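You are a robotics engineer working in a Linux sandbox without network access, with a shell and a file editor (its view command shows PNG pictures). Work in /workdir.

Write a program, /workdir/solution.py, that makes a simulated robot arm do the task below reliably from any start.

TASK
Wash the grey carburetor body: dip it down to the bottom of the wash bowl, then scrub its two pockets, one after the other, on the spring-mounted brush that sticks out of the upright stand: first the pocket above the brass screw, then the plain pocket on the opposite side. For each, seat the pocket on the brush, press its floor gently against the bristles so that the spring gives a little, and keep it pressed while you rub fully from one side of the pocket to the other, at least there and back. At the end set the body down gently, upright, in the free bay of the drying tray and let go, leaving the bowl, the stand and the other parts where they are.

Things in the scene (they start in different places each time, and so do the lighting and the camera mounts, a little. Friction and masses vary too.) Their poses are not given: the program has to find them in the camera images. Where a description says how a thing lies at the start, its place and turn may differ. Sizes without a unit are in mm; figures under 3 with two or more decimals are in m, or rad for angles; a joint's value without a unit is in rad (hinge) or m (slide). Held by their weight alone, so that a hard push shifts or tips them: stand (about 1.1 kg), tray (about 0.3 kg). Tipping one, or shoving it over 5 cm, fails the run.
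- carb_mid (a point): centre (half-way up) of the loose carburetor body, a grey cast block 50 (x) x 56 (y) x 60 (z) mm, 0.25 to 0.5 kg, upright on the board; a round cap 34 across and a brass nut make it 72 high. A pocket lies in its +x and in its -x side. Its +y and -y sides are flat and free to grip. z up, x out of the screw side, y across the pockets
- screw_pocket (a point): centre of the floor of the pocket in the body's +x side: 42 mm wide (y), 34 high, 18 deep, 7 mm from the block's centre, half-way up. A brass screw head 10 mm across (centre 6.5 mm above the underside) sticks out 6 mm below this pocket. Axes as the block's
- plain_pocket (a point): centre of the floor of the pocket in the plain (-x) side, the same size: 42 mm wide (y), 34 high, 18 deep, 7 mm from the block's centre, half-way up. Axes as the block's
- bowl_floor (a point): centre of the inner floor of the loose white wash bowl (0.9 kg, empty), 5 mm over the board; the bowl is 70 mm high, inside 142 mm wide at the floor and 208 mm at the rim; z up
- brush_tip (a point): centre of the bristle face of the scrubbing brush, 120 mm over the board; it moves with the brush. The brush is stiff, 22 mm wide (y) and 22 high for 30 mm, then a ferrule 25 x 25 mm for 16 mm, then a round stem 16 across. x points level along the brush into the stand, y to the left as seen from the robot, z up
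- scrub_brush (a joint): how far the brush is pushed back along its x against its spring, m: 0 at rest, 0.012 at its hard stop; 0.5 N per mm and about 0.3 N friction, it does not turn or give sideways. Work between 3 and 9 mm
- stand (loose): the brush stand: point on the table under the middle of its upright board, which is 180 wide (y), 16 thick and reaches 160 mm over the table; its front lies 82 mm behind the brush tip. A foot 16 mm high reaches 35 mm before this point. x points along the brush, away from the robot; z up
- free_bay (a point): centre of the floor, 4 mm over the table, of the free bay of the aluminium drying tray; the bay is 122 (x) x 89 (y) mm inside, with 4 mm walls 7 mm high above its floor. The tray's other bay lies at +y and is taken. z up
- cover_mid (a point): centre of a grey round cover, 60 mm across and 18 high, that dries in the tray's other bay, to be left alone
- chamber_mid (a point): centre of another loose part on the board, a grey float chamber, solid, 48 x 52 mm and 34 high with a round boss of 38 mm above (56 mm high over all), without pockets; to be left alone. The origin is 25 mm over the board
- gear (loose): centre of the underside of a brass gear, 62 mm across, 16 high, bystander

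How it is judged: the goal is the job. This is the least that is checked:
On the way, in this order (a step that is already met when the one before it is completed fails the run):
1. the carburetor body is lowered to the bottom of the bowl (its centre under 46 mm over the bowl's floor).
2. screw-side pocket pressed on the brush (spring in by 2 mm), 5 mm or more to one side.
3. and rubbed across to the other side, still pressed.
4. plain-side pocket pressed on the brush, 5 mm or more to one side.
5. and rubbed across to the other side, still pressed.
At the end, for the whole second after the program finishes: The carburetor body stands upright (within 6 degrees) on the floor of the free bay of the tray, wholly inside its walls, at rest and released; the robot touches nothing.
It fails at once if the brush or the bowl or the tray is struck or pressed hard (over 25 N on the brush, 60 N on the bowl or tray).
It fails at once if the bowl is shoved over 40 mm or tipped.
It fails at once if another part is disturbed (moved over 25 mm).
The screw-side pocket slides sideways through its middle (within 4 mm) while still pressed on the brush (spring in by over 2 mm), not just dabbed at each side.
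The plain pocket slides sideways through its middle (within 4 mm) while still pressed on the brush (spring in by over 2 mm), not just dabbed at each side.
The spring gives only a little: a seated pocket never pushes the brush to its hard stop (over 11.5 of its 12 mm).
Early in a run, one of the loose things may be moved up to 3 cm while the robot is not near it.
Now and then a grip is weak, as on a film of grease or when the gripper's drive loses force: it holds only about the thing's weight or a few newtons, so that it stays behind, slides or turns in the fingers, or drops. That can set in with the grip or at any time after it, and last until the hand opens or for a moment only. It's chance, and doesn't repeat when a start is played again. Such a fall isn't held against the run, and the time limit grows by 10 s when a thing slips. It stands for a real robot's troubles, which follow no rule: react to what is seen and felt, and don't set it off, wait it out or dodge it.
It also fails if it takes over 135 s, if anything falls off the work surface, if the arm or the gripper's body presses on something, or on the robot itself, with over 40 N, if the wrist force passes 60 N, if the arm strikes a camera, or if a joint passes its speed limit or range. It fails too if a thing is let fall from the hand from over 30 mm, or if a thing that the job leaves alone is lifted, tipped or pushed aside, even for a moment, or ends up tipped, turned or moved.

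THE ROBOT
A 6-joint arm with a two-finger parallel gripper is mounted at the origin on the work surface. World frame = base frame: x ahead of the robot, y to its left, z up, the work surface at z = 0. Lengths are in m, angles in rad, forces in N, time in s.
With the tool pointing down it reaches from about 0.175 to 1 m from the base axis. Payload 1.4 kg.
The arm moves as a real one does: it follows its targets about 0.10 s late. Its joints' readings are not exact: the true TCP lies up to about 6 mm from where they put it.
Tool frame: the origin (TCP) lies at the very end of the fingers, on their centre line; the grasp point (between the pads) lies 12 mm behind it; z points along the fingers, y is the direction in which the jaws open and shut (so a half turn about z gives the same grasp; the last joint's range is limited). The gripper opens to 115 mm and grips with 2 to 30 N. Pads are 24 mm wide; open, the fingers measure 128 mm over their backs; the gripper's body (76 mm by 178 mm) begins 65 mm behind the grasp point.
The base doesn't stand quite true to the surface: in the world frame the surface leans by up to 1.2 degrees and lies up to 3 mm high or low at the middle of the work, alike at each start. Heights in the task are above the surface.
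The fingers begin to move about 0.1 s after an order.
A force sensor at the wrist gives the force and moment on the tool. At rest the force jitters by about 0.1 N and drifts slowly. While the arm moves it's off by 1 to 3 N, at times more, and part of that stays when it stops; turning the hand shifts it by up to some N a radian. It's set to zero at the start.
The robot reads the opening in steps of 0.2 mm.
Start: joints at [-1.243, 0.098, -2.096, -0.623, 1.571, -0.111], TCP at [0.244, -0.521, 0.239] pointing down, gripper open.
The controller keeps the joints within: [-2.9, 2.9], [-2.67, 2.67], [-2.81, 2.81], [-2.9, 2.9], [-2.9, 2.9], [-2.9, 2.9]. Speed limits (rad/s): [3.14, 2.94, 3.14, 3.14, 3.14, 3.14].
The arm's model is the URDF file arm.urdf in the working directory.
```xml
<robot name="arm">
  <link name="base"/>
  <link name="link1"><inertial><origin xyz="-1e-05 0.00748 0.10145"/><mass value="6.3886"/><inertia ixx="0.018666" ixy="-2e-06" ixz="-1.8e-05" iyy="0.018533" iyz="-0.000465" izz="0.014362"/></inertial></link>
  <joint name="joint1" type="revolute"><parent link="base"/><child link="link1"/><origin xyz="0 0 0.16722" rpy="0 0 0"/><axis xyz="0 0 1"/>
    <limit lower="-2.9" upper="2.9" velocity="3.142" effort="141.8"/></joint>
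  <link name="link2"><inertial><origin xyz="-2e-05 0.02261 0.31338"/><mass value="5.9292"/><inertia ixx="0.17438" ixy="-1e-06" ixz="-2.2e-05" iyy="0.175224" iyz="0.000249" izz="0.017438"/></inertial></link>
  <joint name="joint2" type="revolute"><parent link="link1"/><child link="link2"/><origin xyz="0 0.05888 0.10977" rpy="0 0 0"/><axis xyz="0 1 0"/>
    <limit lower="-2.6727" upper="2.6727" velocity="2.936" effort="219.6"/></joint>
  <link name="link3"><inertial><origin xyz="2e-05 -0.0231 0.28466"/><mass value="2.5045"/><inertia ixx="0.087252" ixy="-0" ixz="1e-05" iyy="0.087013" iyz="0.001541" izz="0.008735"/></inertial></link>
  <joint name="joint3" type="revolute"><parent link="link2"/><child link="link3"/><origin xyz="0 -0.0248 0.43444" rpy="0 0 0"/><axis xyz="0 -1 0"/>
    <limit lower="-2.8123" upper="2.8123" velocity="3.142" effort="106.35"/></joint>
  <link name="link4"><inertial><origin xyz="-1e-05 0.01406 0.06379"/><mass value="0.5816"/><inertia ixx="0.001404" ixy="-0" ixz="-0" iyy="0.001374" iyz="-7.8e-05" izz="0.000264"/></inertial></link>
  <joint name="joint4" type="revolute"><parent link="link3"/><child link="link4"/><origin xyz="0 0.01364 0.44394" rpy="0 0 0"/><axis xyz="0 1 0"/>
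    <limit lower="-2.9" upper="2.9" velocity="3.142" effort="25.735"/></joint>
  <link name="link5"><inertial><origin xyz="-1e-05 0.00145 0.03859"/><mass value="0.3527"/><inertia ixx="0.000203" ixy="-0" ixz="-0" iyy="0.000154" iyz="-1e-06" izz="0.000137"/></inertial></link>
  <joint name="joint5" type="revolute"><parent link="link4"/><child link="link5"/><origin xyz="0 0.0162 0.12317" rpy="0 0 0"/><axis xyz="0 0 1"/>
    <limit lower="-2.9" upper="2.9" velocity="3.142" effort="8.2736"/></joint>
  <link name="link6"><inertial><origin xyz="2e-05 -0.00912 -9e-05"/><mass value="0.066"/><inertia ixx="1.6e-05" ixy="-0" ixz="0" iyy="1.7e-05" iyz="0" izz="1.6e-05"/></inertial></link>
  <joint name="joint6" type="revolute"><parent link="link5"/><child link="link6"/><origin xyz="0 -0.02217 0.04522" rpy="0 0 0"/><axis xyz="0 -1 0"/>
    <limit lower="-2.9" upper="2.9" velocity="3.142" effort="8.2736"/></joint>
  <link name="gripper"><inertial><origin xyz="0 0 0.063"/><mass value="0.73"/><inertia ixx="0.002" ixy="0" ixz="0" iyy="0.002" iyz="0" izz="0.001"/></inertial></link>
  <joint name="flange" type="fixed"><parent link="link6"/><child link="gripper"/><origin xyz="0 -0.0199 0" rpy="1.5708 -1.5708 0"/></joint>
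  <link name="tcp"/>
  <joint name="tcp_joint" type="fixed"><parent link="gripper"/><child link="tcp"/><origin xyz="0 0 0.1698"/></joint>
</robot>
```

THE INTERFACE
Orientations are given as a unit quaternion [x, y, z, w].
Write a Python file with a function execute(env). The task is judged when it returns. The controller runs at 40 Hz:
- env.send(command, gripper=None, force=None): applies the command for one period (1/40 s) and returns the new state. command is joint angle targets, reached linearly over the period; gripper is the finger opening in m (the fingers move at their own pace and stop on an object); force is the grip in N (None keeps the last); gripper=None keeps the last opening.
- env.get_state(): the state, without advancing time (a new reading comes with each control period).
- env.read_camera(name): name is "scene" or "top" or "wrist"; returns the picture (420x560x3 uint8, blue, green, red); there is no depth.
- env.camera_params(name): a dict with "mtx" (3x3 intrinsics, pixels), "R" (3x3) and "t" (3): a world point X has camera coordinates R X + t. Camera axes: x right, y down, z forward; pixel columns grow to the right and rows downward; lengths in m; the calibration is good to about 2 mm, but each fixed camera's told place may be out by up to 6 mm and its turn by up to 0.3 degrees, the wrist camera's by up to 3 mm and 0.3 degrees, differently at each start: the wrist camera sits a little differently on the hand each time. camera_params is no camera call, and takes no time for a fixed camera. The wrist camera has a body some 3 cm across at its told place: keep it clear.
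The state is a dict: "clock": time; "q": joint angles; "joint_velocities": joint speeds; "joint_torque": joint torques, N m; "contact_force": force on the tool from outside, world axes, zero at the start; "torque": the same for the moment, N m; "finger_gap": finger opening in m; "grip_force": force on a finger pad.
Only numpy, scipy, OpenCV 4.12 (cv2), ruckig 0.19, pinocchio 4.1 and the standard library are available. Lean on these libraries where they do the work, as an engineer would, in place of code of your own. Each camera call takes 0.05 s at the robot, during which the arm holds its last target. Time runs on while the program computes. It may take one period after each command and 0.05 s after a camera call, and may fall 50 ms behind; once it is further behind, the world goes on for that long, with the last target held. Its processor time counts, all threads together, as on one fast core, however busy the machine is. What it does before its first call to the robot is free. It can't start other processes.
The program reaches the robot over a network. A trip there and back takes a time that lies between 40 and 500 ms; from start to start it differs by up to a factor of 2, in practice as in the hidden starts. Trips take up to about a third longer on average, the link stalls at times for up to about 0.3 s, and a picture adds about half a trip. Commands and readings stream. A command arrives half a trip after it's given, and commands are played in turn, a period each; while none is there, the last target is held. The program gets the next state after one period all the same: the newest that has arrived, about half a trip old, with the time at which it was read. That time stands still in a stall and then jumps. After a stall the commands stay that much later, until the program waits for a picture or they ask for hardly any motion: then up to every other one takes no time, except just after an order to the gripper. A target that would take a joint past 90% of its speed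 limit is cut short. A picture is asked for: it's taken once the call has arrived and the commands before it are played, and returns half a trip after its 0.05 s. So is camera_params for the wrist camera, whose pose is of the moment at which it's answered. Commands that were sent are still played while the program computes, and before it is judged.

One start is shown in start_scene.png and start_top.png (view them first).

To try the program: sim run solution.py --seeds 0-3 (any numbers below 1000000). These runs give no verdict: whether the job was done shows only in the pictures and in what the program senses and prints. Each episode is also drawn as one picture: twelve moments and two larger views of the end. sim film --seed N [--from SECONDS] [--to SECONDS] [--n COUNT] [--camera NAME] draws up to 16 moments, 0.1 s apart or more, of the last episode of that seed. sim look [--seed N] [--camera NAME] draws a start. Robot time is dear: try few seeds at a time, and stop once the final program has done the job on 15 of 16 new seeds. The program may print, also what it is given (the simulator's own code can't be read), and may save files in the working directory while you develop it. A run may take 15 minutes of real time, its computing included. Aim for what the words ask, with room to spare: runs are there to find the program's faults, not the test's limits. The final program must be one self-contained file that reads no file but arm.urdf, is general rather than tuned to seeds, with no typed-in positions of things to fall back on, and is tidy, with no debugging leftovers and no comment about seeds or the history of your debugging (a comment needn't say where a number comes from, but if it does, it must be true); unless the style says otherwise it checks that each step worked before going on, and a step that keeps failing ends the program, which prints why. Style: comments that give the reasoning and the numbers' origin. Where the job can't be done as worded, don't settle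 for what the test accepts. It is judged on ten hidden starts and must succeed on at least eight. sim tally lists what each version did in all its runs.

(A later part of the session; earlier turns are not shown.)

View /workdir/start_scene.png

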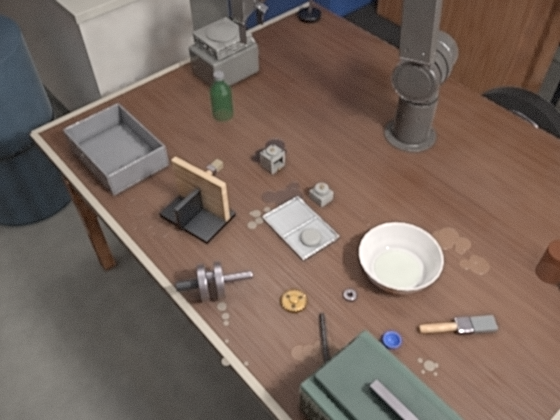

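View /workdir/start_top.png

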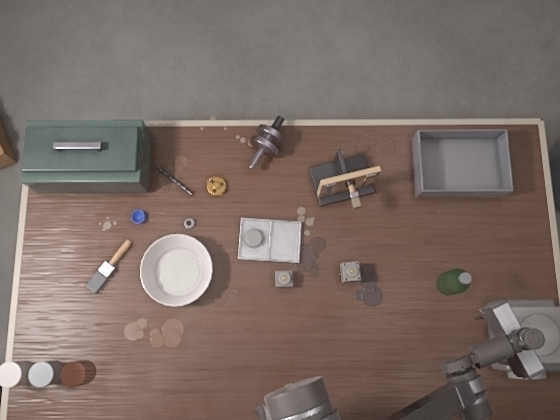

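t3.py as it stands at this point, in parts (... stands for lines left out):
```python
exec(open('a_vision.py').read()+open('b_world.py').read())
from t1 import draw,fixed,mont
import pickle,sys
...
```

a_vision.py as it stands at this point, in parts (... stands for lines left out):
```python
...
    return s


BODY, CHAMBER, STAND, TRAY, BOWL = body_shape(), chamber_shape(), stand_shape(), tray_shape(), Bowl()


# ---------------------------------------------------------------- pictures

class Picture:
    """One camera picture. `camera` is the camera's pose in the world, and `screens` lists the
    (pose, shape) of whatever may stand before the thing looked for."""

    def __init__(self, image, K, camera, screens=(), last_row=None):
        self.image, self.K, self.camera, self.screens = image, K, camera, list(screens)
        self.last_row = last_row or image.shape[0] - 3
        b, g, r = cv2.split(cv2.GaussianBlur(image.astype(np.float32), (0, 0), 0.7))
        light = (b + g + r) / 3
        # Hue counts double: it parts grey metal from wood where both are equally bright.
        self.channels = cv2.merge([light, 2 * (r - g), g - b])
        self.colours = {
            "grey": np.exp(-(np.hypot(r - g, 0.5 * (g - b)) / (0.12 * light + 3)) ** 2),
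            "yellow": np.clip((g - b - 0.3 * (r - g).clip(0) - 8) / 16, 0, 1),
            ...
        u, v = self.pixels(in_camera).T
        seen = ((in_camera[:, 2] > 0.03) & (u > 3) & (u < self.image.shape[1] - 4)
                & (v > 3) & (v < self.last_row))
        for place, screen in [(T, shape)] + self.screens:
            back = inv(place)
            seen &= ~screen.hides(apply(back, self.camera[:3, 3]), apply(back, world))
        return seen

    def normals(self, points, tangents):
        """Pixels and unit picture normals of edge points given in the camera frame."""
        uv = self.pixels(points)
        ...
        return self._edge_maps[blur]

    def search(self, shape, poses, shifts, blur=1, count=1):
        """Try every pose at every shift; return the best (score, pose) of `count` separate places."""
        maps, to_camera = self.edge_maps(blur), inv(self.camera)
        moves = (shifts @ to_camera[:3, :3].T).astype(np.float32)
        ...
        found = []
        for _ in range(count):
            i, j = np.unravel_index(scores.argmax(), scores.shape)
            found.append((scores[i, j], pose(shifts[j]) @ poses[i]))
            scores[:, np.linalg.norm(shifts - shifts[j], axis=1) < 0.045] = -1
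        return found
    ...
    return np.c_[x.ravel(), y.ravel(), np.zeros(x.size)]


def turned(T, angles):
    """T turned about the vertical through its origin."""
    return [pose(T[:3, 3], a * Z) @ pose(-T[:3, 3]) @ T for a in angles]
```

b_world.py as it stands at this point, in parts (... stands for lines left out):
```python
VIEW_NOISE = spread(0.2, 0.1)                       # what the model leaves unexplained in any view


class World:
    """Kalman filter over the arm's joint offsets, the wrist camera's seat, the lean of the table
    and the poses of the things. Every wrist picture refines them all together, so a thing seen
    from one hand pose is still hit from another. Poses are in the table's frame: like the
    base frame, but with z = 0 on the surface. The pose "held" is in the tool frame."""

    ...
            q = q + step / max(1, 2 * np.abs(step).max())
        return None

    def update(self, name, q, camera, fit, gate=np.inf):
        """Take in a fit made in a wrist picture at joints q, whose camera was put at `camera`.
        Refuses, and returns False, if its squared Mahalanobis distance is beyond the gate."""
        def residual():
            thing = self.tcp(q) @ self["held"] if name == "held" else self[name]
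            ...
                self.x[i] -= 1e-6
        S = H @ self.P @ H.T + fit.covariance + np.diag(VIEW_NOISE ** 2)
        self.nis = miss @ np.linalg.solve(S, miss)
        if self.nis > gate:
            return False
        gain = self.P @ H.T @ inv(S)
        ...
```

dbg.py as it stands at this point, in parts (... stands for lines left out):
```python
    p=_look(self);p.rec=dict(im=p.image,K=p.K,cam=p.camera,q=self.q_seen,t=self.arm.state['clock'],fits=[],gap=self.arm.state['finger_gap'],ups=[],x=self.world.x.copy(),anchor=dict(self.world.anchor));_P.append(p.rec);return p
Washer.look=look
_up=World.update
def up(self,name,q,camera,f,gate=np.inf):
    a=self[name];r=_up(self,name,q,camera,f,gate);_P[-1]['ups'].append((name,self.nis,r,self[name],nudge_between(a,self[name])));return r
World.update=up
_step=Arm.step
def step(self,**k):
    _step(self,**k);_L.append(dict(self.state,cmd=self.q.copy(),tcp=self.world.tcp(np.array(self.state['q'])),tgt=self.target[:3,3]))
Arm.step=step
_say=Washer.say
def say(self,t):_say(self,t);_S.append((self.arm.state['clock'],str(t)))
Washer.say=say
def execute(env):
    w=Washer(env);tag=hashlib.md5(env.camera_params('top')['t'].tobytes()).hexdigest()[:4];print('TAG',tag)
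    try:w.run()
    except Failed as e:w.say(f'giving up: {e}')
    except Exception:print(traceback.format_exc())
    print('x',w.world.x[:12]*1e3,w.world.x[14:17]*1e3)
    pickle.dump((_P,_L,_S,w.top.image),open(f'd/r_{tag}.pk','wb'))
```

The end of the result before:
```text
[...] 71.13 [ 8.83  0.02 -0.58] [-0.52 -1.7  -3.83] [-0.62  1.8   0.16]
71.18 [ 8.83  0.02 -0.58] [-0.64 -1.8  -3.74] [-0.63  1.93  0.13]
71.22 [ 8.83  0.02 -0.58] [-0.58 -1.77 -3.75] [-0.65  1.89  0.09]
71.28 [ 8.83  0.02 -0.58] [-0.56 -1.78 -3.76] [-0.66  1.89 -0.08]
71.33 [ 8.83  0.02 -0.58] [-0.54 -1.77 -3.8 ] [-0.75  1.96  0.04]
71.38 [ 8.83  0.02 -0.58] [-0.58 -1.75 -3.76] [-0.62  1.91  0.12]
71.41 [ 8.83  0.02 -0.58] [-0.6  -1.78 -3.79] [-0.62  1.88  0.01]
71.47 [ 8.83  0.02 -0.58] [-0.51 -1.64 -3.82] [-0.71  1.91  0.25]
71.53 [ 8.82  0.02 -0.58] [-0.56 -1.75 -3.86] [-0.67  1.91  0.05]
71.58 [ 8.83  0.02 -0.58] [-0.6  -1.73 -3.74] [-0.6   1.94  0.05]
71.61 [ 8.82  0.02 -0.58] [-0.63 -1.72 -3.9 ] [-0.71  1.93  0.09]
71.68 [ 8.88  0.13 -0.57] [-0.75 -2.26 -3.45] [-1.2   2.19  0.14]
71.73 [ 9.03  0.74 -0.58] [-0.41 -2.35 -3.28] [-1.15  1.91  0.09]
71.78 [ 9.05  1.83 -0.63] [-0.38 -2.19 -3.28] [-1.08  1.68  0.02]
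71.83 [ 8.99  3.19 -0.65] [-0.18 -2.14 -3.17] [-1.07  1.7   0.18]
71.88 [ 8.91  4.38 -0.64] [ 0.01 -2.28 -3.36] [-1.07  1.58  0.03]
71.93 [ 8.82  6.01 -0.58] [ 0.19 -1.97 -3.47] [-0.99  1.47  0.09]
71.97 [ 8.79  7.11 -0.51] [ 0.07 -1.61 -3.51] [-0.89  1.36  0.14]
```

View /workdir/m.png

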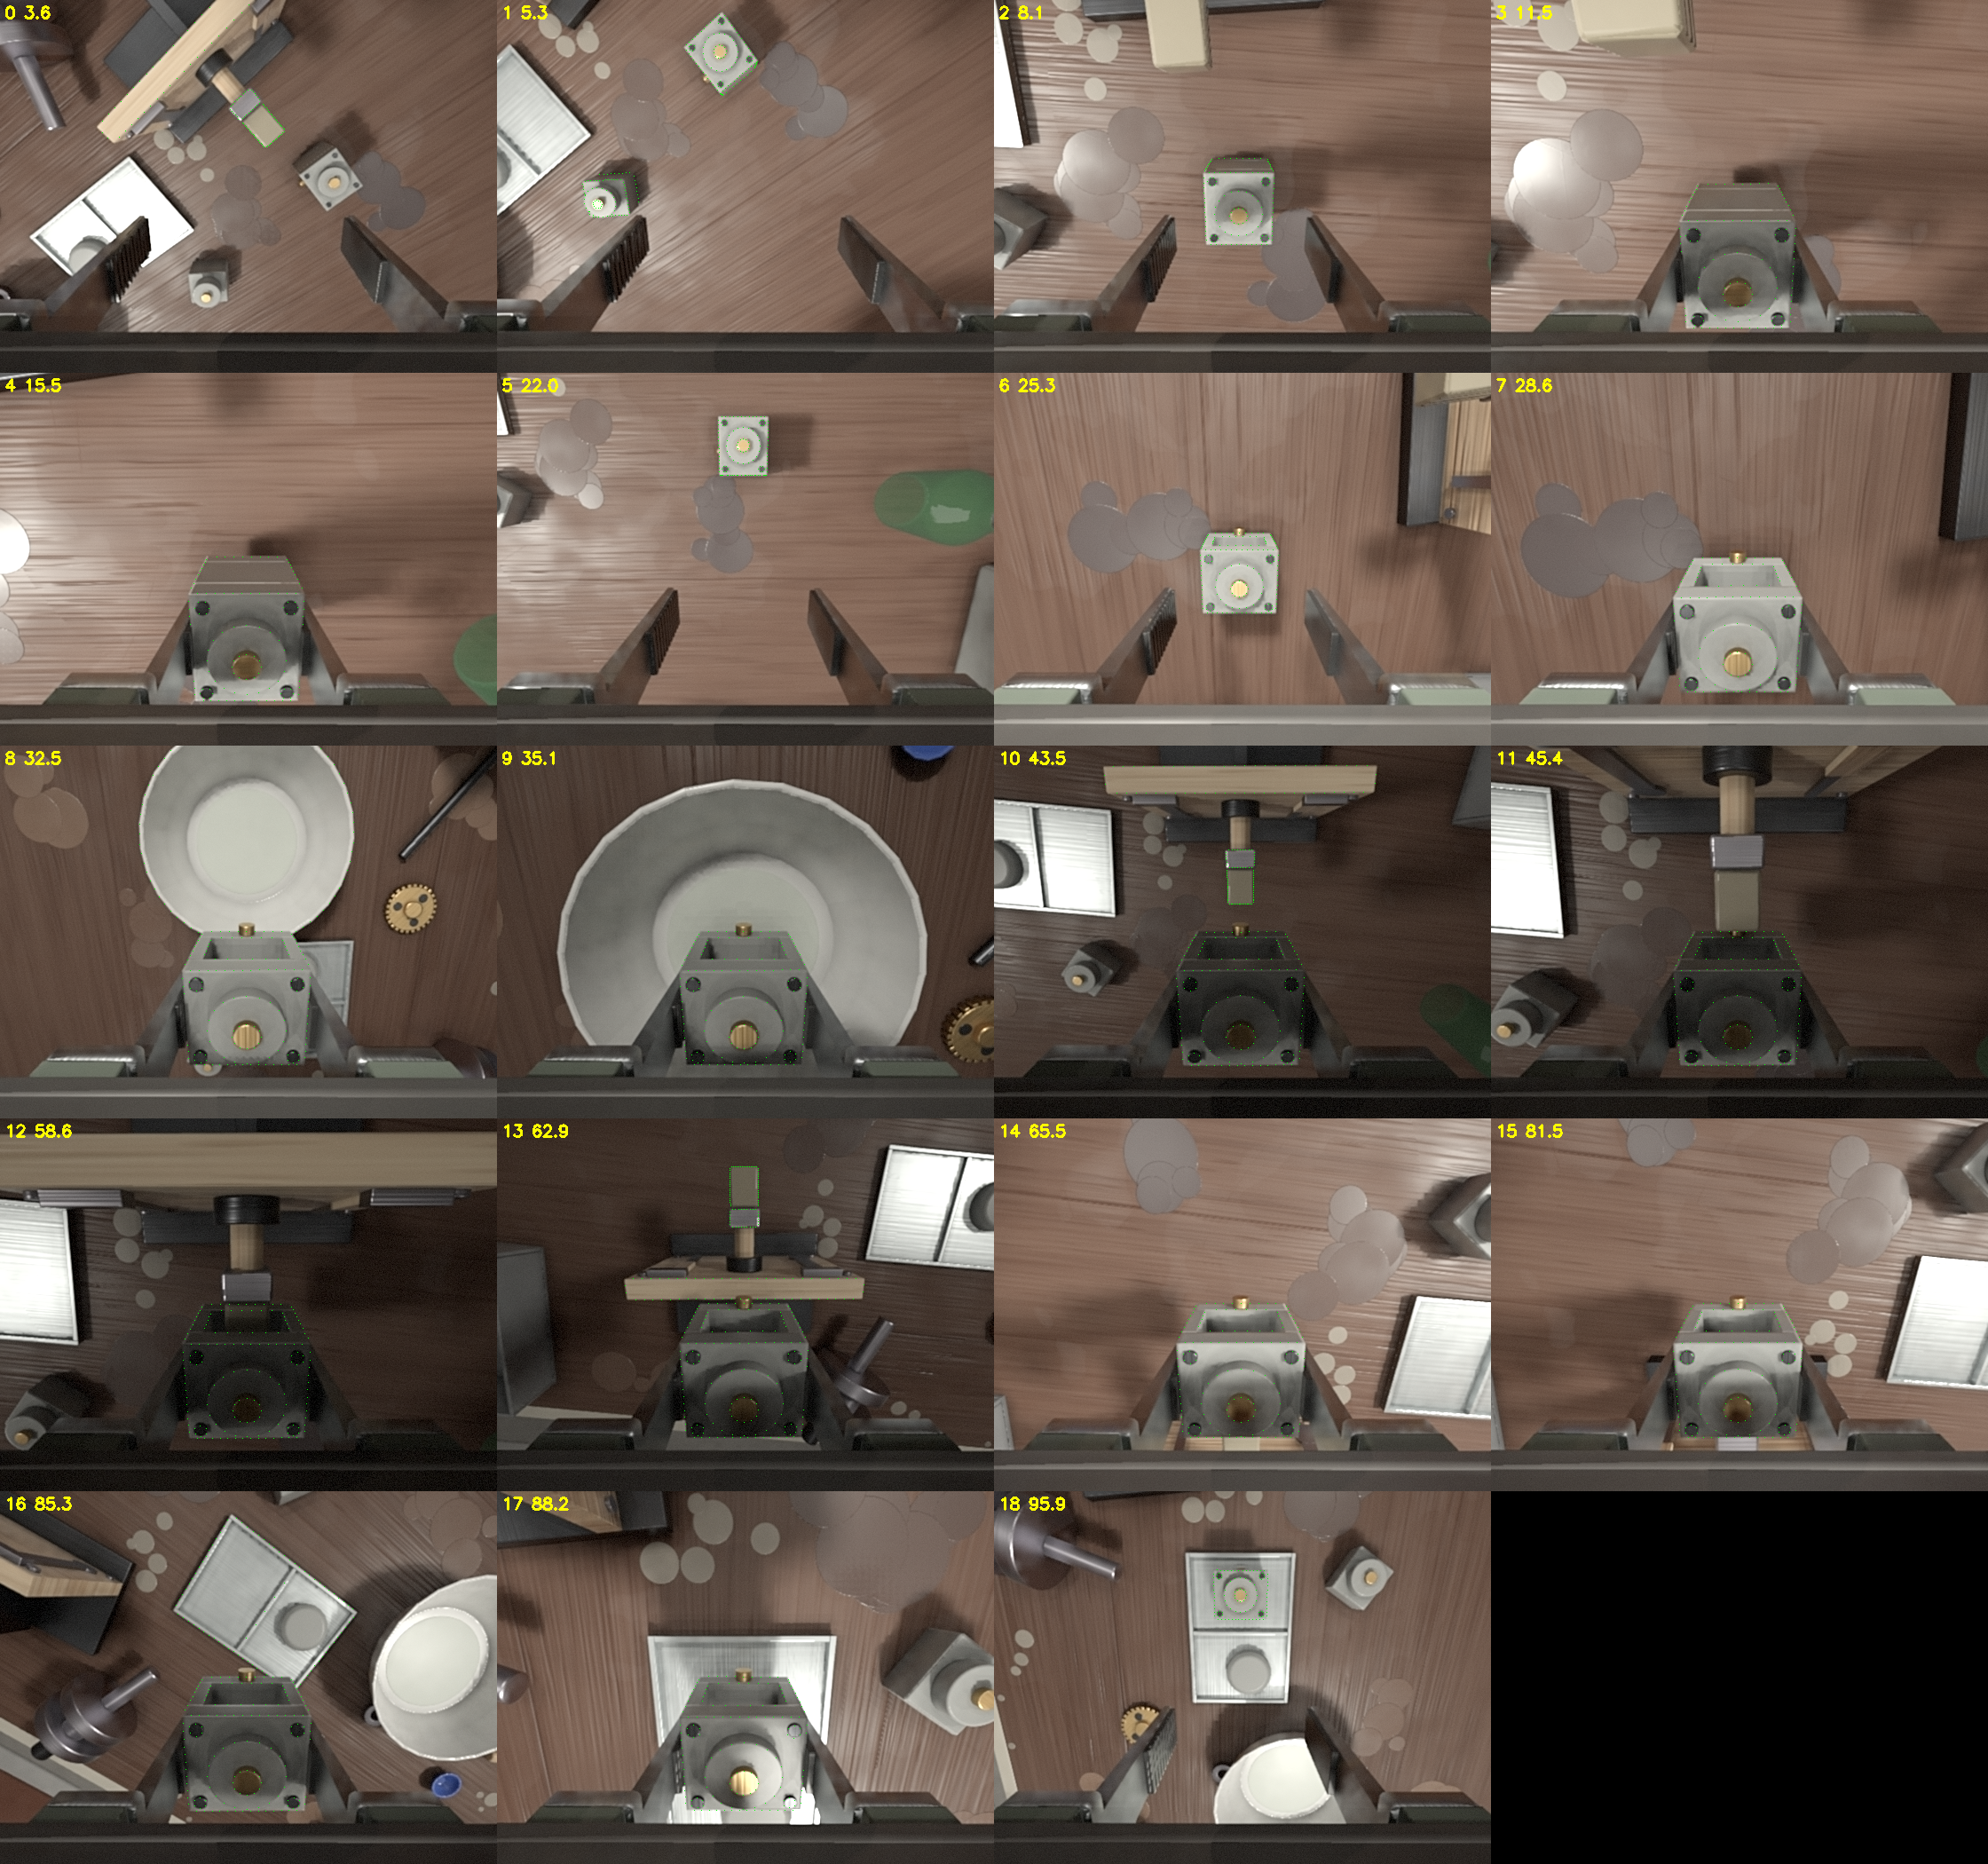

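```bash
cd /workdir; cat > c_task.py <<'E'


# ---------------------------------------------------------------- the arm

PERIOD = 1 / 40
JOINT_RANGE = np.array([2.9, 2.67, 2.81, 2.9, 2.9, 2.9]) - 0.025
JOINT_SPEED = np.array([1.2, 1.2, 1.4, 1.4, 1.4, 2.2])      # at most 70 % of the limits
GRIP_FORCE = 20             # N; holds 0.5 kg several times over
BUMP = 10                   # N; well above the few N by which the sensor is off in motion
SENSOR_TO_GRASP = 0.159     # the flange is 170 mm behind the TCP, the block's centre 11 mm


class Arm:
    def __init__(self, env, world):
        self.env, self.world = env, world
        self.state = env.get_state()
        self.q = np.array(self.state["q"])          # the last command
        self.home = self.q.copy()
        self.held_gap = None                        # the opening while the body is in the fingers

    @property
    def target(self):
        return self.world.tcp(self.q)

    @property
    def felt_pose(self):
        """Where the TCP was at the newest reading; the commands run a round trip ahead of it."""
        return self.world.tcp(np.array(self.state["q"]))

    @property
    def force(self):
        return np.array(self.state["contact_force"])

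    @property
    def side_force(self):
        """The level force at the grasp point of a hand that points down. It is taken from the
        moment, which keeps its zero better than the force reading when the arm moves."""
        return np.cross(Z, self.state["torque"]) / SENSOR_TO_GRASP

    def step(self, **gripper):
        self.state = self.env.send(self.q, **gripper)
        if self.held_gap is not None and self.state["finger_gap"] < self.held_gap - 3 * MM:
            self.held_gap = None
            raise Slipped("the body has left the fingers")

    def wait(self, seconds):
        for _ in range(round(seconds / PERIOD)):
            self.step()

    def settle(self):
        """Hold until the arm is at rest and the readings have caught up with the commands."""
        self.wait(0.25)                             # the arm follows 0.1 s late
        self.env.camera_params("wrist")             # answered once all commands are played
        self.step()

    def mean_side_force(self):
        forces = []
        for _ in range(8):
            self.step()
            forces.append(self.side_force)
        return np.mean(forces, axis=0)

    def joints_for(self, T):
        """Joints for a TCP pose with the elbow and wrist as at the start; None if out of range."""
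        q = self.home.copy()
        q[0] = np.arctan2(T[1, 3], T[0, 3])
        q[5] = q[0] - np.arctan2(T[0, 1], -T[1, 1])         # heading of a hand that points down
        q = self.world.solve(T, q)
        if q is None:
            return None
        q = (q + np.pi) % (2 * np.pi) - np.pi
        return q if np.all(np.abs(q) < JOINT_RANGE) and q[4] > 0.3 else None

    def move(self, T, speed=0.35, stop=None):
        """Move the TCP straight to T. The hand turns as the joints would, so the last joint keeps
        within its range. Returns False if `stop`, asked every period, ended the move."""
        q0, q1, p0 = self.q, self.joints_for(T), self.target[:3, 3]
        if q1 is None:
            raise Failed("a pose is out of reach")
        length = max(np.linalg.norm(T[:3, 3] - p0), 1e-4)
        turn = max(np.max(np.abs(q1 - q0) / JOINT_SPEED), 1e-4)
        limits, profile = InputParameter(1), Trajectory(1)
        limits.current_position, limits.target_position = [0.0], [1.0]
        limits.max_velocity = [min(speed / length, 1 / turn)]
        limits.max_acceleration = [min(0.9 / length, 3 / turn)]     # under a tenth of gravity
        limits.max_jerk = [7 * limits.max_acceleration[0]]
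        Ruckig(1).calculate(limits, profile)
        for t in np.arange(PERIOD, profile.duration + PERIOD, PERIOD):
            s = profile.at_time(min(t, profile.duration))[0][0]
            q = q0 + s * (q1 - q0)
            on_line = self.world.tcp(q)
            on_line[:3, 3] = p0 + s * (T[:3, 3] - p0)
            q = self.world.solve(on_line, q)
            if q is None:
                raise Failed("a path is out of reach")
            self.q = q
            self.step()
            if stop and stop():
                return False
        return True

    def guarded(self, T, speed):
        """Move to T unless something is met; if so, go back to where that was felt."""
        rest = self.force
        if self.move(T, speed, lambda: np.linalg.norm(self.force - rest) > BUMP):
            return True
        self.move(self.felt_pose, 0.1)
        return False

    def open(self, gap):
        self.held_gap = None
        self.step(gripper=gap, force=GRIP_FORCE)
        for _ in range(120):
            if abs(self.state["finger_gap"] - gap) < 2 * MM:
                return
            self.step()
        raise Failed("the fingers do not open")

    def close(self):
        """Shut the fingers until they stand still; returns the opening."""
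        gaps = [self.state["finger_gap"]]
        self.step(gripper=0.0, force=GRIP_FORCE)
        for _ in range(120):
            clock = self.state["clock"]
            self.step()
            if self.state["clock"] > clock:         # a stalled link repeats its last reading
                gaps.append(self.state["finger_gap"])
            if len(gaps) > 8 and gaps[-1] < gaps[0] - 3 * MM and np.ptp(gaps[-7:]) < 0.3 * MM:
                break
        return gaps[-1]


# ---------------------------------------------------------------- the job

SHAPES = {"body": BODY, "chamber": CHAMBER, "stand": STAND, "tray": TRAY, "bowl": BOWL}
OBSTACLES = ("stand", "chamber", "bowl")            # the tray is lower than the fingertips go
TRAVEL = 0.215              # TCP height at which the held body passes 35 mm over the stand
OPENING = 0.078             # 11 mm to spare on each side of the body
CLEAR = 0.010               # wanted between the hand and any thing
HAND_SKIN = np.vstack([palm_shape().skin(0.015), fingers_shape(OPENING).skin(0.013)])
BODY_SKIN = BODY.skin(0.015)
GOOD_FIT = 0.55             # right fits have a support of 0.65 to 0.95, misplaced ones under 0.4
NEAR_POSE = spread((8, 8, 4), (1, 1, 4))
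BOWL_FLOOR, TRAY_FLOOR = 0.005, 0.004
CENTRE = pose(0.030 * Z)                            # of the body's block
POCKET_FLOOR = pose((0.007, 0, 0.030))              # of the pocket in the body's +x side
BRUSH_TIP = pose((-0.090, 0, 0.120))                # in the stand's frame
SPRING = 0.5 / MM
# The spring's working range is 3 to 9 mm, but on a slippery table the stand starts to slide at
# little over 2 N, which is 4 mm: so the press keeps to the low end.
PRESS = 4 * MM
# The 22 mm brush has 10 mm to each wall of the pocket. The stroke takes all of that but the
# error of the sighting, since a push on a wall turns the stand.
STROKE = 9.6 * MM


def level(T, height=0.0):
    return pose((T[0, 3], T[1, 3], height), heading(T) * Z)


def above(T, height=TRAVEL):
    return raised(T, max(0, height - T[2, 3]))


def about_centre(poses):
    """Poses of the body from poses of its block's centre."""
    return [T @ inv(CENTRE) for T in poses]


def grip_pose(quarter_turns, lean):
    """The TCP in the body's frame: grasp point at the block's centre, so that its weight and the
    brush's push have no lever; jaws across y for even turns; hand leaning about the jaws' axis."""
    return (CENTRE @ pose(rotvec=quarter_turns * np.pi / 2 * Z) @ DOWN @ pose(rotvec=lean * Y)
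            @ pose(0.011 * Z))


class Washer:
    def __init__(self, env):
        self.env = env
        self.world = World(pin.buildModelFromUrdf(URDF))
        self.arm = Arm(env, self.world)
        self.K = self.top = None                    # the wrist camera's matrix, the top picture
        self.q_seen = None                          # the joints at the last wrist picture
        self.seen = set()                           # things that the wrist camera has fixed
        self.way_out = []                           # poses that lead back up, the next one last
        self.refuge = None                          # a floor under the hand, to put the body on
        self.brass = []                             # see read_screw

    def say(self, text):
        print(f"{self.arm.state['clock']:6.1f} s  {text}")

    # ------------------------------------------------------------ looking

    def told_camera(self, name):
        told = self.env.camera_params(name)
        T = np.eye(4)
        T[:3, :3], T[:3, 3] = told["R"], told["t"]
        return np.array(told["mtx"]), inv(T)

    def look(self):
        """A wrist picture with the arm at rest."""
        self.arm.wait(0.3)
        image = self.env.read_camera("wrist")
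        self.arm.step()
        self.q_seen = np.array(self.arm.state["q"])
        tcp = self.world.tcp(self.q_seen)
        screens = {FINGERS: (tcp, fingers_shape(self.arm.state["finger_gap"])),
                   STAND: (self.world["stand"], STAND)}
        if self.arm.held_gap is not None:
            screens[BODY] = (tcp @ self.world["held"], BODY)
        # Depending on the camera's seat, the gripper's body hides the rows from about 375 down.
        return Picture(image, self.K, self.world.camera(self.q_seen), screens, last_row=370)

    def look_down_on(self, point, wished_heading=None, height=TRAVEL):
        """Put the camera over a point, the hand's heading as wished or as it is, and look."""
        if wished_heading is None:
            wished_heading = np.arctan2(self.arm.target[0, 1], -self.arm.target[1, 1])
        for change in (0, 10, -10, 30, -30, 60, -60):
            T = (pose((point[0], point[1], height), (wished_heading + change * DEG) * Z) @ DOWN
                 @ pose(-self.world["mount"][0, 3] * X))
            if self.arm.joints_for(T) is not None:
                self.travel(T)
                return self.look()
        raise Failed("no viewpoint is within reach")

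    def floor_height(self, point):
        if np.linalg.norm((point - self.world["bowl"][:3, 3])[:2]) < 0.08:
            return BOWL_FLOOR
        on_tray = TRAY.distance(apply(inv(self.world["tray"]), point[None] * (1, 1, 0))) < MM
        return TRAY_FLOOR if on_tray else 0.0

    def adopt(self, name, picture, fit):
        """Start a thing's pose afresh from a fit."""
        height = self.floor_height(fit.pose[:3, 3]) if name == "body" else 0.0
        if name == "body" and (fit.pose[2, 2] < np.cos(5 * DEG) or fit.pose[2, 3] > height + 0.008):
            self.world.reset(name, fit.pose, spread((15, 15, 4), (4, 4, 8)))
        else:
            self.world.reset(name, level(fit.pose, height), ON_TABLE)
        self.world.update(name, self.q_seen, picture.camera, fit)
        self.seen.add(name)

    def best_fit(self, picture, shape, T):
        """Search around T, which may be out by a 3 cm shove and the top camera's error."""
        shifts = grid(0.044, 0.044, 0.004)
        if shape in (BODY, CHAMBER):                # any heading, and nearly square
            T = picture.search(shape, turned(T, range(0, 90, 10)), shifts, blur=2)[0]
            T = picture.search(shape, turned(T, range(0, 180, 4)), grid(0.004, 0.004, 0.002))[0]
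            starts = turned(T, (0, 90))
        else:
            starts = picture.search(shape, turned(T, [0] if shape is BOWL else range(-21, 22, 3)), shifts, blur=2)
        return max((picture.fit(shape, start, NEAR_POSE) for start in starts), key=lambda fit: fit.support)

    def track(self, picture, name):
        """Refine a thing's pose; False if it is not seen where it was."""
        fit = picture.fit(SHAPES[name], self.world[name], NEAR_POSE)
        return fit.support > GOOD_FIT and self.world.update(name, self.q_seen, picture.camera, fit)

    def locate(self, picture, name):
        """Refine an upright thing's pose, or find it anew if it has been moved."""
        if name in self.seen and self.track(picture, name):
            return True
        fit = self.best_fit(picture, SHAPES[name], level(self.world[name]))
        if fit.support > GOOD_FIT:
            self.adopt(name, picture, fit)
        return fit.support > GOOD_FIT

    def find(self, name, wished_heading=None):
        """Look at a thing from above until it is fixed; returns the picture."""
        middle = {"stand": -0.045 * X, "tray": 0.02 * Y, "bowl": 0 * X}[name]
        for height in (TRAVEL, TRAVEL + 0.04, TRAVEL + 0.08):
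            picture = self.look_down_on(apply(self.world[name], middle), wished_heading, height)
            if self.locate(picture, name):
                return picture
        raise Failed(f"the wrist camera cannot find the {name}")

    def survey(self):
        """Rough places from the top camera, then the two grey parts from the wrist."""
        self.K, camera = self.told_camera("wrist")
        self.world.calibrate(inv(self.world.flange(self.arm.q)) @ camera)
        self.top = Picture(self.env.read_camera("top"), *self.told_camera("top"))
        # The brush points at the robot and the taken bay lies to the left: both face ahead.
        for name, angles in (("bowl", [0]), ("tray", range(-42, 43, 6)), ("stand", range(-40, 41, 5))):
            T = self.top.search(SHAPES[name], turned(pose(WORK_MIDDLE), angles), grid(*WORK_HALF, 0.007))[0]
            self.world.reset(name, T, ON_TABLE)

        # The body and the chamber look alike from afar: fit both shapes at each brass nut.
        found, picture = {}, None
        for nut in self.top.brass_nuts(WORK_MIDDLE + grid(*WORK_HALF, 0.003) + 0.064 * Z, 4):
            T = level(pose(nut))
            if picture is None or picture.share_in_sight(BODY, T) < 0.9:
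                picture = self.look_down_on(nut - 0.03 * X, -30 * DEG)      # from before the brush
            fits = {name: self.best_fit(picture, SHAPES[name], T) for name in ("body", "chamber")}
            name = max(fits, key=lambda name: fits[name].support)
            if fits[name].support > max(GOOD_FIT, found.get(name, 0)):
                found[name] = fits[name].support
                self.adopt(name, picture, fits[name])
            if len(found) == 2:
                return
        raise Failed("cannot tell the body from the chamber")

    def find_body(self, near):
        """Find the body near a point, whichever side it lies on."""
        sides = [(CENTRE, 180), (pose(0.025 * Z, np.pi / 2 * Y), 360), (pose(0.028 * Z, np.pi / 2 * X), 360)]
        for height, reach in ((TRAVEL, 0.08), (TRAVEL + 0.12, 0.2), (TRAVEL + 0.22, 0.3)):
            picture = self.look_down_on(near - 0.03 * X, height=height)
            shifts = grid(reach, reach, 0.003 + reach / 60)
            shifts = shifts[np.hypot(*(shifts + near - self.world["chamber"][:3, 3])[:, :2].T) > 0.04]
            fits = []
            for side, period in sides:
                poses = about_centre(turned(pose(near * (1, 1, 0)) @ side, range(0, period, 15)))
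                for T in picture.search(BODY, poses, shifts, blur=2, count=2):
                    for other, _ in sides:          # the outline is much the same on every side
                        place = pose((T @ CENTRE)[:3, 3] * (1, 1, 0), heading(T @ inv(side)) * Z) @ other
                        angles = [a + b for a in range(0, 360, 90) for b in (-8, -4, 0, 4, 8)]
                        start = picture.search(BODY, about_centre(turned(place, angles)), grid(0.008, 0.008, 0.002))
                        fits.append(picture.fit(BODY, start[0], spread(6, 4)))
                if max(fit.support for fit in fits) > 0.8:
                    break
            fit = max(fits, key=lambda fit: fit.support)
            if fit.support > GOOD_FIT:
                self.adopt("body", picture, fit)
                return
        raise Failed("the body cannot be found")

    def measure_grip(self, picture):
        """Find how the body sits in the fingers; returns by how much it has slid and turned."""
        tcp = picture.camera @ inv(self.world["mount"])
        centre = self.world["held"] @ CENTRE
        fit = picture.fit(BODY, tcp @ self.world["held"], spread(4, 3), (12, 8, 5, 3, 2, 2))
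        if fit.support < GOOD_FIT:
            leans = about_centre(tcp @ nudged(centre, np.r_[0, 0, 0, 0, a * DEG, 0]) for a in range(-60, 61, 5))
            slides = grid(0.030, 0.045, 0.003)[:, [0, 2, 1]] @ tcp[:3, :3].T
            fit = picture.fit(BODY, picture.search(BODY, leans, slides, blur=3)[0], spread(4, 3), (8, 5, 3, 2, 2))
        if fit.support < GOOD_FIT:
            return np.inf, np.inf
        change = nudge_between(centre, inv(tcp) @ fit.pose @ CENTRE) * (1, 0, 1, 0, 1, 0)
        self.world.reset("held", nudged(centre, change) @ inv(CENTRE), IN_FINGERS)
        self.world.update("held", self.q_seen, picture.camera, fit)
        return np.linalg.norm(change[:3]), abs(change[4])

    def check_grip(self, picture, shift=2.5 * MM, turn=3 * DEG):
        slid, leant = self.measure_grip(picture)
        if slid > shift or leant > turn:
            raise Slipped(f"the body has slid {slid / MM:.0f} mm and turned {leant / DEG:.0f} degrees in the fingers")

    def read_screw(self, picture):
        """Note how much more brass there is below the pocket that faces the camera than to either
        side of that spot: about 0.2 with the screw there, and next to nothing without."""
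        body = picture.camera @ inv(self.world["mount"]) @ self.world["held"]
        head = np.array([(x, y, 11) for x in (27, 28, 29, 30) for y in (-3, -1, 1, 3)]) * MM
        middle, left, right = (picture.colour_at("brass", apply(body, head + y * Y)).mean()
                               for y in (0, 0.012, -0.012))
        self.brass.append(middle - (left + right) / 2)

    # ------------------------------------------------------------ moving clear of things

    def travel(self, T):
        """Back out of where the hand is, then go to T at the travel height."""
        self.refuge = None
        while self.way_out:
            self.arm.move(self.way_out[-1], 0.2)
            self.way_out.pop()
        self.arm.move(T)

    def clearance(self, path, held):
        """The least room that the open hand, with the body at `held`, has along a path."""
        joints = [self.arm.joints_for(T) for T in path]
        if any(q is None for q in joints):
            return -np.inf
        # Half the room will do over the table. The wrist's joints, taken as 6 cm in radius, hang
        # low when the hand leans towards the robot.
        least = min(2 * apply(path[-1], HAND_SKIN)[:, 2].min(), self.world.wrist_height(joints[-1]) - 0.06)
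        skin = np.vstack([HAND_SKIN, apply(held, BODY_SKIN)])
        points = np.vstack([apply(nudged(A, s * nudge_between(A, B)), skin)
                            for A, B in zip(path, path[1:]) for s in np.linspace(0, 1, 8)])
        points = points[points[:, 2] < 0.2]
        for name in OBSTACLES:
            local = apply(inv(self.world[name]), points)
            local = local[np.hypot(local[:, 0], local[:, 1]) < 0.16]
            if len(local):
                least = min(least, SHAPES[name].distance(local))
        return least

    def plan(self, choices):
        """Of the (TCP pose, body in the tool frame) choices, the first that has a clear way in, or
        else the one with most room. The way is from straight above or, under the brush, from the
        side along the jaws. Returns the path and the body in the tool frame."""
        best_room, best = 0.003, None
        for T, held in choices:
            for side in (0, 0.07, -0.07):
                via = pose(side * np.cross(T[:3, 1], Z) + 0.025 * Z) @ T
                path = [above(via), via, T]
                room = self.clearance(path, held)
                if room >= CLEAR:
                    return path, held
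                if room > best_room:
                    best_room, best = room, (path, held)
        if best is None:
            raise Failed("there is no room for the hand")
        return best

    def least_turn_first(self, choices):
        joints = [self.arm.joints_for(T) for T, _ in choices]
        order = sorted((np.abs(q - self.arm.q)[3:].sum(), i) for i, q in enumerate(joints) if q is not None)
        return [choices[i] for _, i in order]

    # ------------------------------------------------------------ taking the body

    def grips(self):
        """Ways to grip the body as it lies, the working grip first. The others only serve to
        carry it to a free place, or to stand it up."""
        body = self.world["body"]
        for lean in (0, 15, 30, 45) if body[2, 2] > 0.9 else (45, 60, 70):
            for turns in ((0, 2), (1, 3)):
                grips = [grip_pose(k, angle * DEG) for k in turns for angle in {lean, -lean}]
                yield from self.least_turn_first([(body @ G, inv(G)) for G in grips
                                                  if abs((body @ G)[2, 1]) < 0.3 and (body @ G)[2, 2] < -0.6])

    def pick(self):
        """Grip the body and lift it a little. False if that has to be tried again."""
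        neighbours = [name for name in OBSTACLES
                      if np.linalg.norm((self.world[name] - self.world["body"])[:2, 3]) < 0.25]
        for name in neighbours:
            if name not in self.seen:
                self.find(name)
        path, held = self.plan(self.grips())
        high, via, T = path
        room = self.clearance(path, held)
        self.travel(high)
        self.arm.step(gripper=OPENING, force=GRIP_FORCE)

        # Things get moved early in a run, so look again: at the neighbours from up here, and at
        # the body when the fingertips are just over it.
        picture = self.look()
        for name in neighbours:
            if picture.share_in_sight(SHAPES[name], self.world[name]) > 0.7:
                self.locate(picture, name)
        if self.clearance(path, held) < min(room, CLEAR) - 0.004:
            self.say("something has been moved into the way")
            return False
        self.way_out = [high]
        if not (self.arm.guarded(raised(via, 0.055), 0.2) and self.track(self.look(), "body")):
            self.say("the body is not where it was")
            return False
        goal = self.world["body"] @ inv(held)
        via = goal @ inv(T) @ via
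        if not self.arm.guarded(via, 0.12):
            self.say("the hand met something")
            return False
        self.way_out = [high, via]
        if not self.arm.guarded(goal, 0.08):
            self.say("the hand met something")
            return False

        self.arm.wait(0.15)
        gap = self.arm.close()
        width = 0.056 if abs(held[1, 1]) > 0.5 else 0.050
        if abs(gap - width) > 2.5 * MM:
            self.say(f"the fingers shut to {gap / MM:.1f} mm, not {width / MM:.0f}")
            self.arm.open(OPENING)
            return False
        self.arm.held_gap = gap
        # The shape is alike after a half turn: call +x the side that faces the camera.
        self.world.reset("held", held if held[0, 0] > -0.1 else held @ HALF_TURN, IN_FINGERS)
        self.arm.move(via, 0.1)
        self.way_out = [high]
        return True

    def take(self):
        """Get the body into the working grip, by way of a free place if need be."""
        for _ in range(5):
            if not self.pick():
                self.find_body(self.world["body"][:3, 3])
                continue
            working = turn_between(self.world["held"], inv(grip_pose(0, 0))) < DEG
            self.refuge = self.world["body"] if working else None
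            picture = self.look()
            self.check_grip(picture, 6 * MM, 5 * DEG if working else 15 * DEG)
            if working:
                self.brass = []
                self.read_screw(picture)
                return
            self.say("taking the body to where it can be gripped well")
            self.park()
        raise Failed("the body cannot be gripped")

    # ------------------------------------------------------------ setting it down

    def touch_down(self, place):
        """From rest, lower the body until it is felt to stand at its place. The last part is so
        slow that the link's delay costs only about a mm."""
        T = place @ inv(self.world["held"])
        hanging = self.arm.force[2]
        if self.arm.guarded(raised(T, 2 * MM), 0.06):
            self.arm.settle()
            # The body weighs at least 2.5 N.
            if self.arm.move(raised(T, -7 * MM), 0.002, lambda: self.arm.force[2] - hanging > 1.8):
                raise Slipped("the body was not felt to touch down")
            self.arm.move(self.arm.felt_pose, 0.05)

    def set_down(self, places):
        """Stand the body at the first group of places with room for the hand, and let go."""
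        held = self.world["held"]
        (high, via, T), _ = self.plan(choice for group in places for choice in
                                      self.least_turn_first([(place @ inv(held), held) for place in group]))
        # Stay low where there is room, in case the body is slipping.
        low = above(via, self.arm.target[2, 3])
        if (turn_between(self.arm.target, via) < 70 * DEG
                and self.clearance([self.arm.target, low, via], held) >= CLEAR):
            self.arm.move(low, 0.2)
        else:
            self.travel(high)
        self.way_out = [high]
        self.arm.guarded(via, 0.2)
        place = T @ held
        for _ in range(2):                          # if it has slipped, it is best put down here
            if self.measure_grip(self.look())[1] < 4 * DEG:
                break
            self.arm.guarded(via @ held @ inv(self.world["held"]), 0.1)
        self.way_out = [high, self.arm.target]
        self.touch_down(place)
        self.arm.open(OPENING)
        self.world.reset("body", place, spread((3, 3, 1), (0.1, 0.1, 3)))

    def free_places(self):
        """Places on bare table, in easy reach and well away from the things; the nearest first."""
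        points = WORK_MIDDLE + grid(*WORK_HALF, 0.025)
        points = points[np.abs(np.hypot(*points[:, :2].T) - 0.49) < 0.16]
        bare = np.mean([self.top.colour_at("wood", points + d) for d in grid(0.06, 0.06, 0.015)], axis=0)
        cost = np.hypot(*(points - self.arm.target[:3, 3])[:, :2].T) + (1 - bare)
        for point in points[np.argsort(cost)]:
            column = point + np.outer((0, 0.06, 0.12), Z)
            if all(SHAPES[name].distance(apply(inv(self.world[name]), column)) > 0.1
                   for name in OBSTACLES + ("tray",)):
                yield pose(point)

    def park(self):
        """Stand the body on the floor under the hand or on free table, to grip it anew."""
        places = [turned(place, range(0, 360, 15)) for place in islice(self.free_places(), 4)]
        if self.refuge is not None:
            places.insert(0, turned(self.refuge, (0, 180)))
        self.set_down(places)
        self.find_body(self.world["body"][:3, 3])

    def recover(self):
        """After a slip: end up with open fingers and the body found at rest."""
        where = self.arm.felt_pose[:3, 3]
        if self.arm.held_gap is None:
            self.arm.settle()
            gap = self.arm.state["finger_gap"]
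            if not 6 * MM < gap < 0.06:
                self.arm.open(OPENING)
                self.find_body(where)
                return
            self.arm.held_gap = gap                 # caught again, by its cap: it must not be let fall
            self.measure_grip(self.look())
        self.park()

    # ------------------------------------------------------------ the steps

    def dip(self):
        self.check_grip(self.find("bowl"))
        floor = pose(self.world["bowl"][:3, 3] + BOWL_FLOOR * Z)
        held = self.world["held"]
        choices = [(place @ inv(held), held) for place in turned(floor, range(0, 360, 15))]
        T, _ = self.least_turn_first(choices)[0]
        self.travel(above(T))
        self.way_out, self.refuge = [above(T)], T @ held
        self.arm.guarded(raised(T, 0.03), 0.2)
        picture = self.look()
        self.check_grip(picture)
        self.read_screw(picture)
        self.touch_down(self.refuge)
        depth = (self.arm.target @ self.world["held"])[2, 3] - BOWL_FLOOR
        if depth > 0.008:
            raise Slipped("the body was stopped short of the bowl's floor")
        self.arm.wait(0.3)
        self.arm.move(raised(T, 0.025), 0.1)
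        self.check_grip(self.look())
        self.say("dipped: the body was felt to touch the bowl's floor")

    def seat(self, toward_camera, skew, depth, sideways=0):
        """The TCP pose at which a pocket's floor has pushed the brush back by `depth`."""
        held = self.world["held"] if toward_camera else self.world["held"] @ HALF_TURN
        return (self.world["stand"] @ BRUSH_TIP @ pose(depth * X, skew * Z) @ pose(sideways * Y)
                @ inv(held @ POCKET_FLOOR))

    def scrub(self, screw_side):
        toward_camera = (np.mean(self.brass) > 0.1) == screw_side
        # The brush is sighted with the hand turned as it will be used, so that errors cancel.
        self.world.loosen("stand", spread((1.5, 1.5, 0), (0, 0, 0.5)))
        self.check_grip(self.find("stand", heading(self.seat(toward_camera, 0, 0))))
        # Should the last joint's range fall just short, the pocket has room for a slight skew.
        for skew in np.array([0, 2, -2, 4, -4, 6, -6]) * DEG:
            seat = partial(self.seat, toward_camera, skew)
            if all(self.arm.joints_for(seat(0.01, side * 0.012)) is not None for side in (1, -1)):
                break
        ready = seat(-0.030)                        # the body's side is then 12 mm before the tip
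        self.travel(above(ready))
        self.way_out = [above(ready)]
        if not self.arm.guarded(ready, 0.2):
            raise Slipped("the body met something before the brush")
        self.check_grip(self.look())
        try:
            pressed = self.rub(seat, STROKE - 0.018 * abs(skew))
            self.check_grip(self.look())
        finally:
            self.arm.move(ready, 0.06)
        self.say(f"scrubbed the {'screw-side' if screw_side else 'plain'} pocket, the spring in by "
                 + ", ".join(f"{travel / MM:.1f}" for travel in pressed) + " mm")

    def rub(self, seat, stroke):
        """Seat the pocket and rub from wall to wall; returns the spring's travel in each stroke."""
        free, along = self.arm.mean_side_force(), self.world["stand"][:3, 0]

        def slide(depth, sideways, speed):
            """Returns the spring's travel as felt on the way; its friction blurs that by 0.6 mm."""
            pushes, rest = [], self.arm.force

            def jammed():
                pushes.append((free - self.arm.side_force) @ along)
                return np.linalg.norm(self.arm.force - rest) > 6

            if not self.arm.move(seat(depth, sideways), speed, jammed):
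                raise Slipped("the pocket jammed on the brush")
            self.arm.wait(0.15)                     # lets the arm reach the end before it turns back
            return np.median(pushes) / SPRING

        slide(-1.5 * MM, 0, 0.025)
        slide(PRESS, 0, 0.005)                      # slowly: the spring's damping would shove the stand
        self.arm.settle()
        felt = (free - self.arm.mean_side_force()) @ along / SPRING
        depth, side, pressed = PRESS, 1, []
        for count in range(9):
            if felt < 3.2 * MM or felt > 7 * MM:
                depth += np.clip(PRESS - felt, -3 * MM, MM)
            felt = slide(depth, side * stroke, 0.02)
            side = -side
            if count > 0:                           # the first move only goes from middle to wall
                pressed = pressed + [felt] if 2.8 * MM < felt < 9 * MM else []
            if len(pressed) == 4:                   # there and back, twice
                slide(depth, 0, 0.02)
                return pressed
        raise Slipped("the pocket does not stay pressed on the brush")

    def rack(self):
        self.check_grip(self.find("tray"))
        floor = self.world["tray"] @ pose(TRAY_FLOOR * Z)
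        # With the jaws along the bay's length the fingers have most room.
        self.set_down([turned(floor, angles) for angles in ((90, 270), (0, 180), (45, 135, 225, 315))])
        fit = self.look_down_on(floor[:3, 3]).fit(BODY, self.world["body"], spread(5, 4), (10, 6, 4, 3, 2, 2))
        in_bay = np.abs(apply(inv(floor) @ fit.pose, BODY.points)[:, :2]) < (0.058, 0.0415)
        if fit.support < GOOD_FIT or fit.pose[2, 2] < np.cos(5 * DEG) or not in_bay.all():
            raise Slipped("the body does not stand well in the bay")
        self.say("the body stands in the free bay")

    def run(self):
        self.survey()
        for step in (self.dip, partial(self.scrub, True), partial(self.scrub, False), self.rack):
            for attempt in range(4):
                try:
                    if attempt:
                        self.recover()
                    if self.arm.held_gap is None:
                        self.take()
                    step()
                    break
                except Slipped as trouble:
                    self.say(trouble)
            else:
                raise Failed("the same step has failed four times")


def execute(env):
    washer = Washer(env)
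    try:
        washer.run()
    except Failed as failure:
        washer.say(f"giving up: {failure}")
E
python3 - <<'E'
s=open('a_vision.py').read()
def rep(a,b):
    global s
    assert a in s,a
    s=s.replace(a,b)
rep('''`screens` lists the
    (pose, shape) of whatever may stand before the thing looked for."""''','''`screens` holds the
    (pose, shape) of whatever may stand before the thing looked for, which never screens itself."""''')
rep("screens=(), last_row","screens=None, last_row");rep("list(screens)","screens or {}")
rep("for place, screen in [(T, shape)] + self.screens:","for place, screen in {**self.screens, shape: (T, shape)}.values():")
rep("STAND, TRAY, BOWL = body_shape(), chamber_shape(), stand_shape(), tray_shape(), Bowl()","STAND, TRAY, BOWL = body_shape(), chamber_shape(), stand_shape(), tray_shape(), Bowl()")
rep('''    def normals(''','''    def share_in_sight(self, shape, T):
        """The share in sight of the edge points that face the camera."""
        facing = ~shape.hides(apply(inv(T), self.camera[:3, 3]), shape.points)
        return self.in_sight(shape, T, shape.points).sum() / facing.sum()

    def normals(''')
rep("return the best (score, pose) of","return the best poses of")
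rep("found.append((scores[i, j], pose(shifts[j]) @ poses[i]))","found.append(pose(shifts[j]) @ poses[i])")
rep('''def turned(T, angles):
    """T turned about the vertical through its origin."""
    return [pose(T[:3, 3], a * Z) @ pose(-T[:3, 3]) @ T for a in angles]''','''def turned(T, degrees):
    """T turned by each of the angles about the vertical through its origin."""
    return [nudged(T, np.r_[0, 0, 0, 0, 0, a * DEG]) for a in degrees]''')
rep('''        self.channels = cv2.merge([light, 2 * (r - g), g - b])
''','''        # The exposure varies a lot, so contrast is measured against the local brightness.
        gain = 170 / (cv2.blur(light, (61, 61)) + 40)
        self.channels = cv2.merge([gain * light, gain * 2 * (r - g), gain * (g - b)])
''')
open('a_vision.py','w').write(s)
s=open('b_world.py').read()
rep("fit, gate=np.inf)","fit)");rep("is beyond the gate.","is beyond the gate.");rep("self.nis > gate","self.nis > GATE")
rep("\n\n\nclass World","\nGATE = 25                                           # chi-square of six freedoms, passed 3 times in 10000\n\n\nclass World")
open('b_world.py','w').write(s)
s=open('c_task.py').read()
rep("FINGERS: (tcp","\"fingers\": (tcp")
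open('c_task.py','w').write(s)
s=open('dbg.py').read()
rep("f,gate=np.inf)","f)");rep("camera,f,gate)","camera,f)")
rep("    _step(self,**k);","    if self.state['clock']>130 and not _W[1:]:_W.append(1);dump()\n    _step(self,**k);")
rep("    pickle.dump((_P,_L,_S,w.top.image),open(f'd/r_{tag}.pk','wb'))","""    print('brass',np.array(w.brass));dump()
def dump():
    w,tag=_W[0];pickle.dump((_P,_L,_S,w.top.image),open(f'd/r_{tag}.pk','wb'))""")
rep("print('TAG',tag)","print('TAG',tag);_W.append((w,tag))")
open('dbg.py','w').write(s)
E
sh mk.sh; time sim run dev.py --seeds 3-6
```

```text
seed 3: ran (83.92 s, 0.82 s of it while the program computed)
  peaks (forces smoothed over 0.04 s; joint_speed as a share of its limit): {'wrist_N': 6.0, 'joint_speed': 0.7}
  printed:
    TAG 2fdd
      11.9 s  the body is not where it was
      33.6 s  dipped: the body was felt to touch the bowl's floor
      52.4 s  scrubbed the screw-side pocket, the spring in by 3.5, 3.1, 3.4, 3.8 mm
      69.6 s  scrubbed the plain pocket, the spring in by 3.6, 3.4, 4.1, 3.3 mm
      82.3 s  the body stands in the free bay
    x [-0.01  1.52 -3.95  0.39 -0.39  0.71  0.52 -0.39  1.88 -0.33 -1.19  0.23] [ -2.67 -15.42   2.14]
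    brass [0. 0.]
seed 4: ran (78.41 s, 1.0 s of it while the program computed)
  peaks (forces smoothed over 0.04 s; joint_speed as a share of its limit): {'wrist_N': 8.84, 'joint_speed': 0.7}
  printed:
    TAG d77f
       8.1 s  the body is not where it was
      26.8 s  dipped: the body was felt to touch the bowl's floor
      45.0 s  scrubbed the screw-side pocket, the spring in by 4.0, 3.3, 4.0, 3.3 mm
      62.8 s  scrubbed the plain pocket, the spring in by 3.7, 3.8, 3.6, 3.6 mm
      76.9 s  the body stands in the free bay
    x [ 0.03  1.08 -0.26 -2.58 -0.39  0.96 -0.68 -0.71  0.79 -2.21  3.47  1.72] [-1.27 -3.29  7.49]
    brass [0.18 0.18]
seed 5: ran (91.45 s, 1.05 s of it while the program computed)
  peaks (forces smoothed over 0.04 s; joint_speed as a share of its limit): {'wrist_N': 4.67, 'joint_speed': 0.7}
  printed:
    TAG c9a5
      12.4 s  taking the body to where it can be gripped well
      40.6 s  dipped: the body was felt to touch the bowl's floor
      58.0 s  scrubbed the screw-side pocket, the spring in by 3.8, 3.8, 4.5, 4.6 mm
      76.0 s  scrubbed the plain pocket, the spring in by 3.5, 3.5, 3.7, 3.5 mm
      89.9 s  the body stands in the free bay
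    x [-0.08  4.27 -0.98 -0.14  0.83  0.26 -1.78 -1.17  0.88  0.16  1.42 -0.59] [ -1.31 -10.86   0.34]
    brass [0.2  0.27]
seed 6: ran (87.33 s, 0.9 s of it while the program computed)
  peaks (forces smoothed over 0.04 s; joint_speed as a share of its limit): {'wrist_N': 9.4, 'joint_speed': 0.7}
  printed:
    TAG a4a7
      11.4 s  the body is not where it was
      34.0 s  dipped: the body was felt to touch the bowl's floor
      53.2 s  scrubbed the screw-side pocket, the spring in by 3.7, 3.6, 4.3, 3.6 mm
      71.1 s  scrubbed the plain pocket, the spring in by 4.0, 4.0, 4.8, 4.0 mm
      85.6 s  the body stands in the free bay
    x [-0.    3.66 -4.14 -1.94  0.6   2.43 -0.07 -0.96  1.57  0.4   1.58  2.76] [-2.26 -8.99 -0.19]
    brass [-0.  0.]
seed 3 drawn, picture: /workdir/pics/film_36_3.png
seed 4 drawn, picture: /workdir/pics/film_36_4.png
seed 5 drawn, picture: /workdir/pics/film_36_5.png
seed 6 drawn, picture: /workdir/pics/film_36_6.png
4 run

real	3m2.902s
user	0m0.077s
sys	0m0.028s
```

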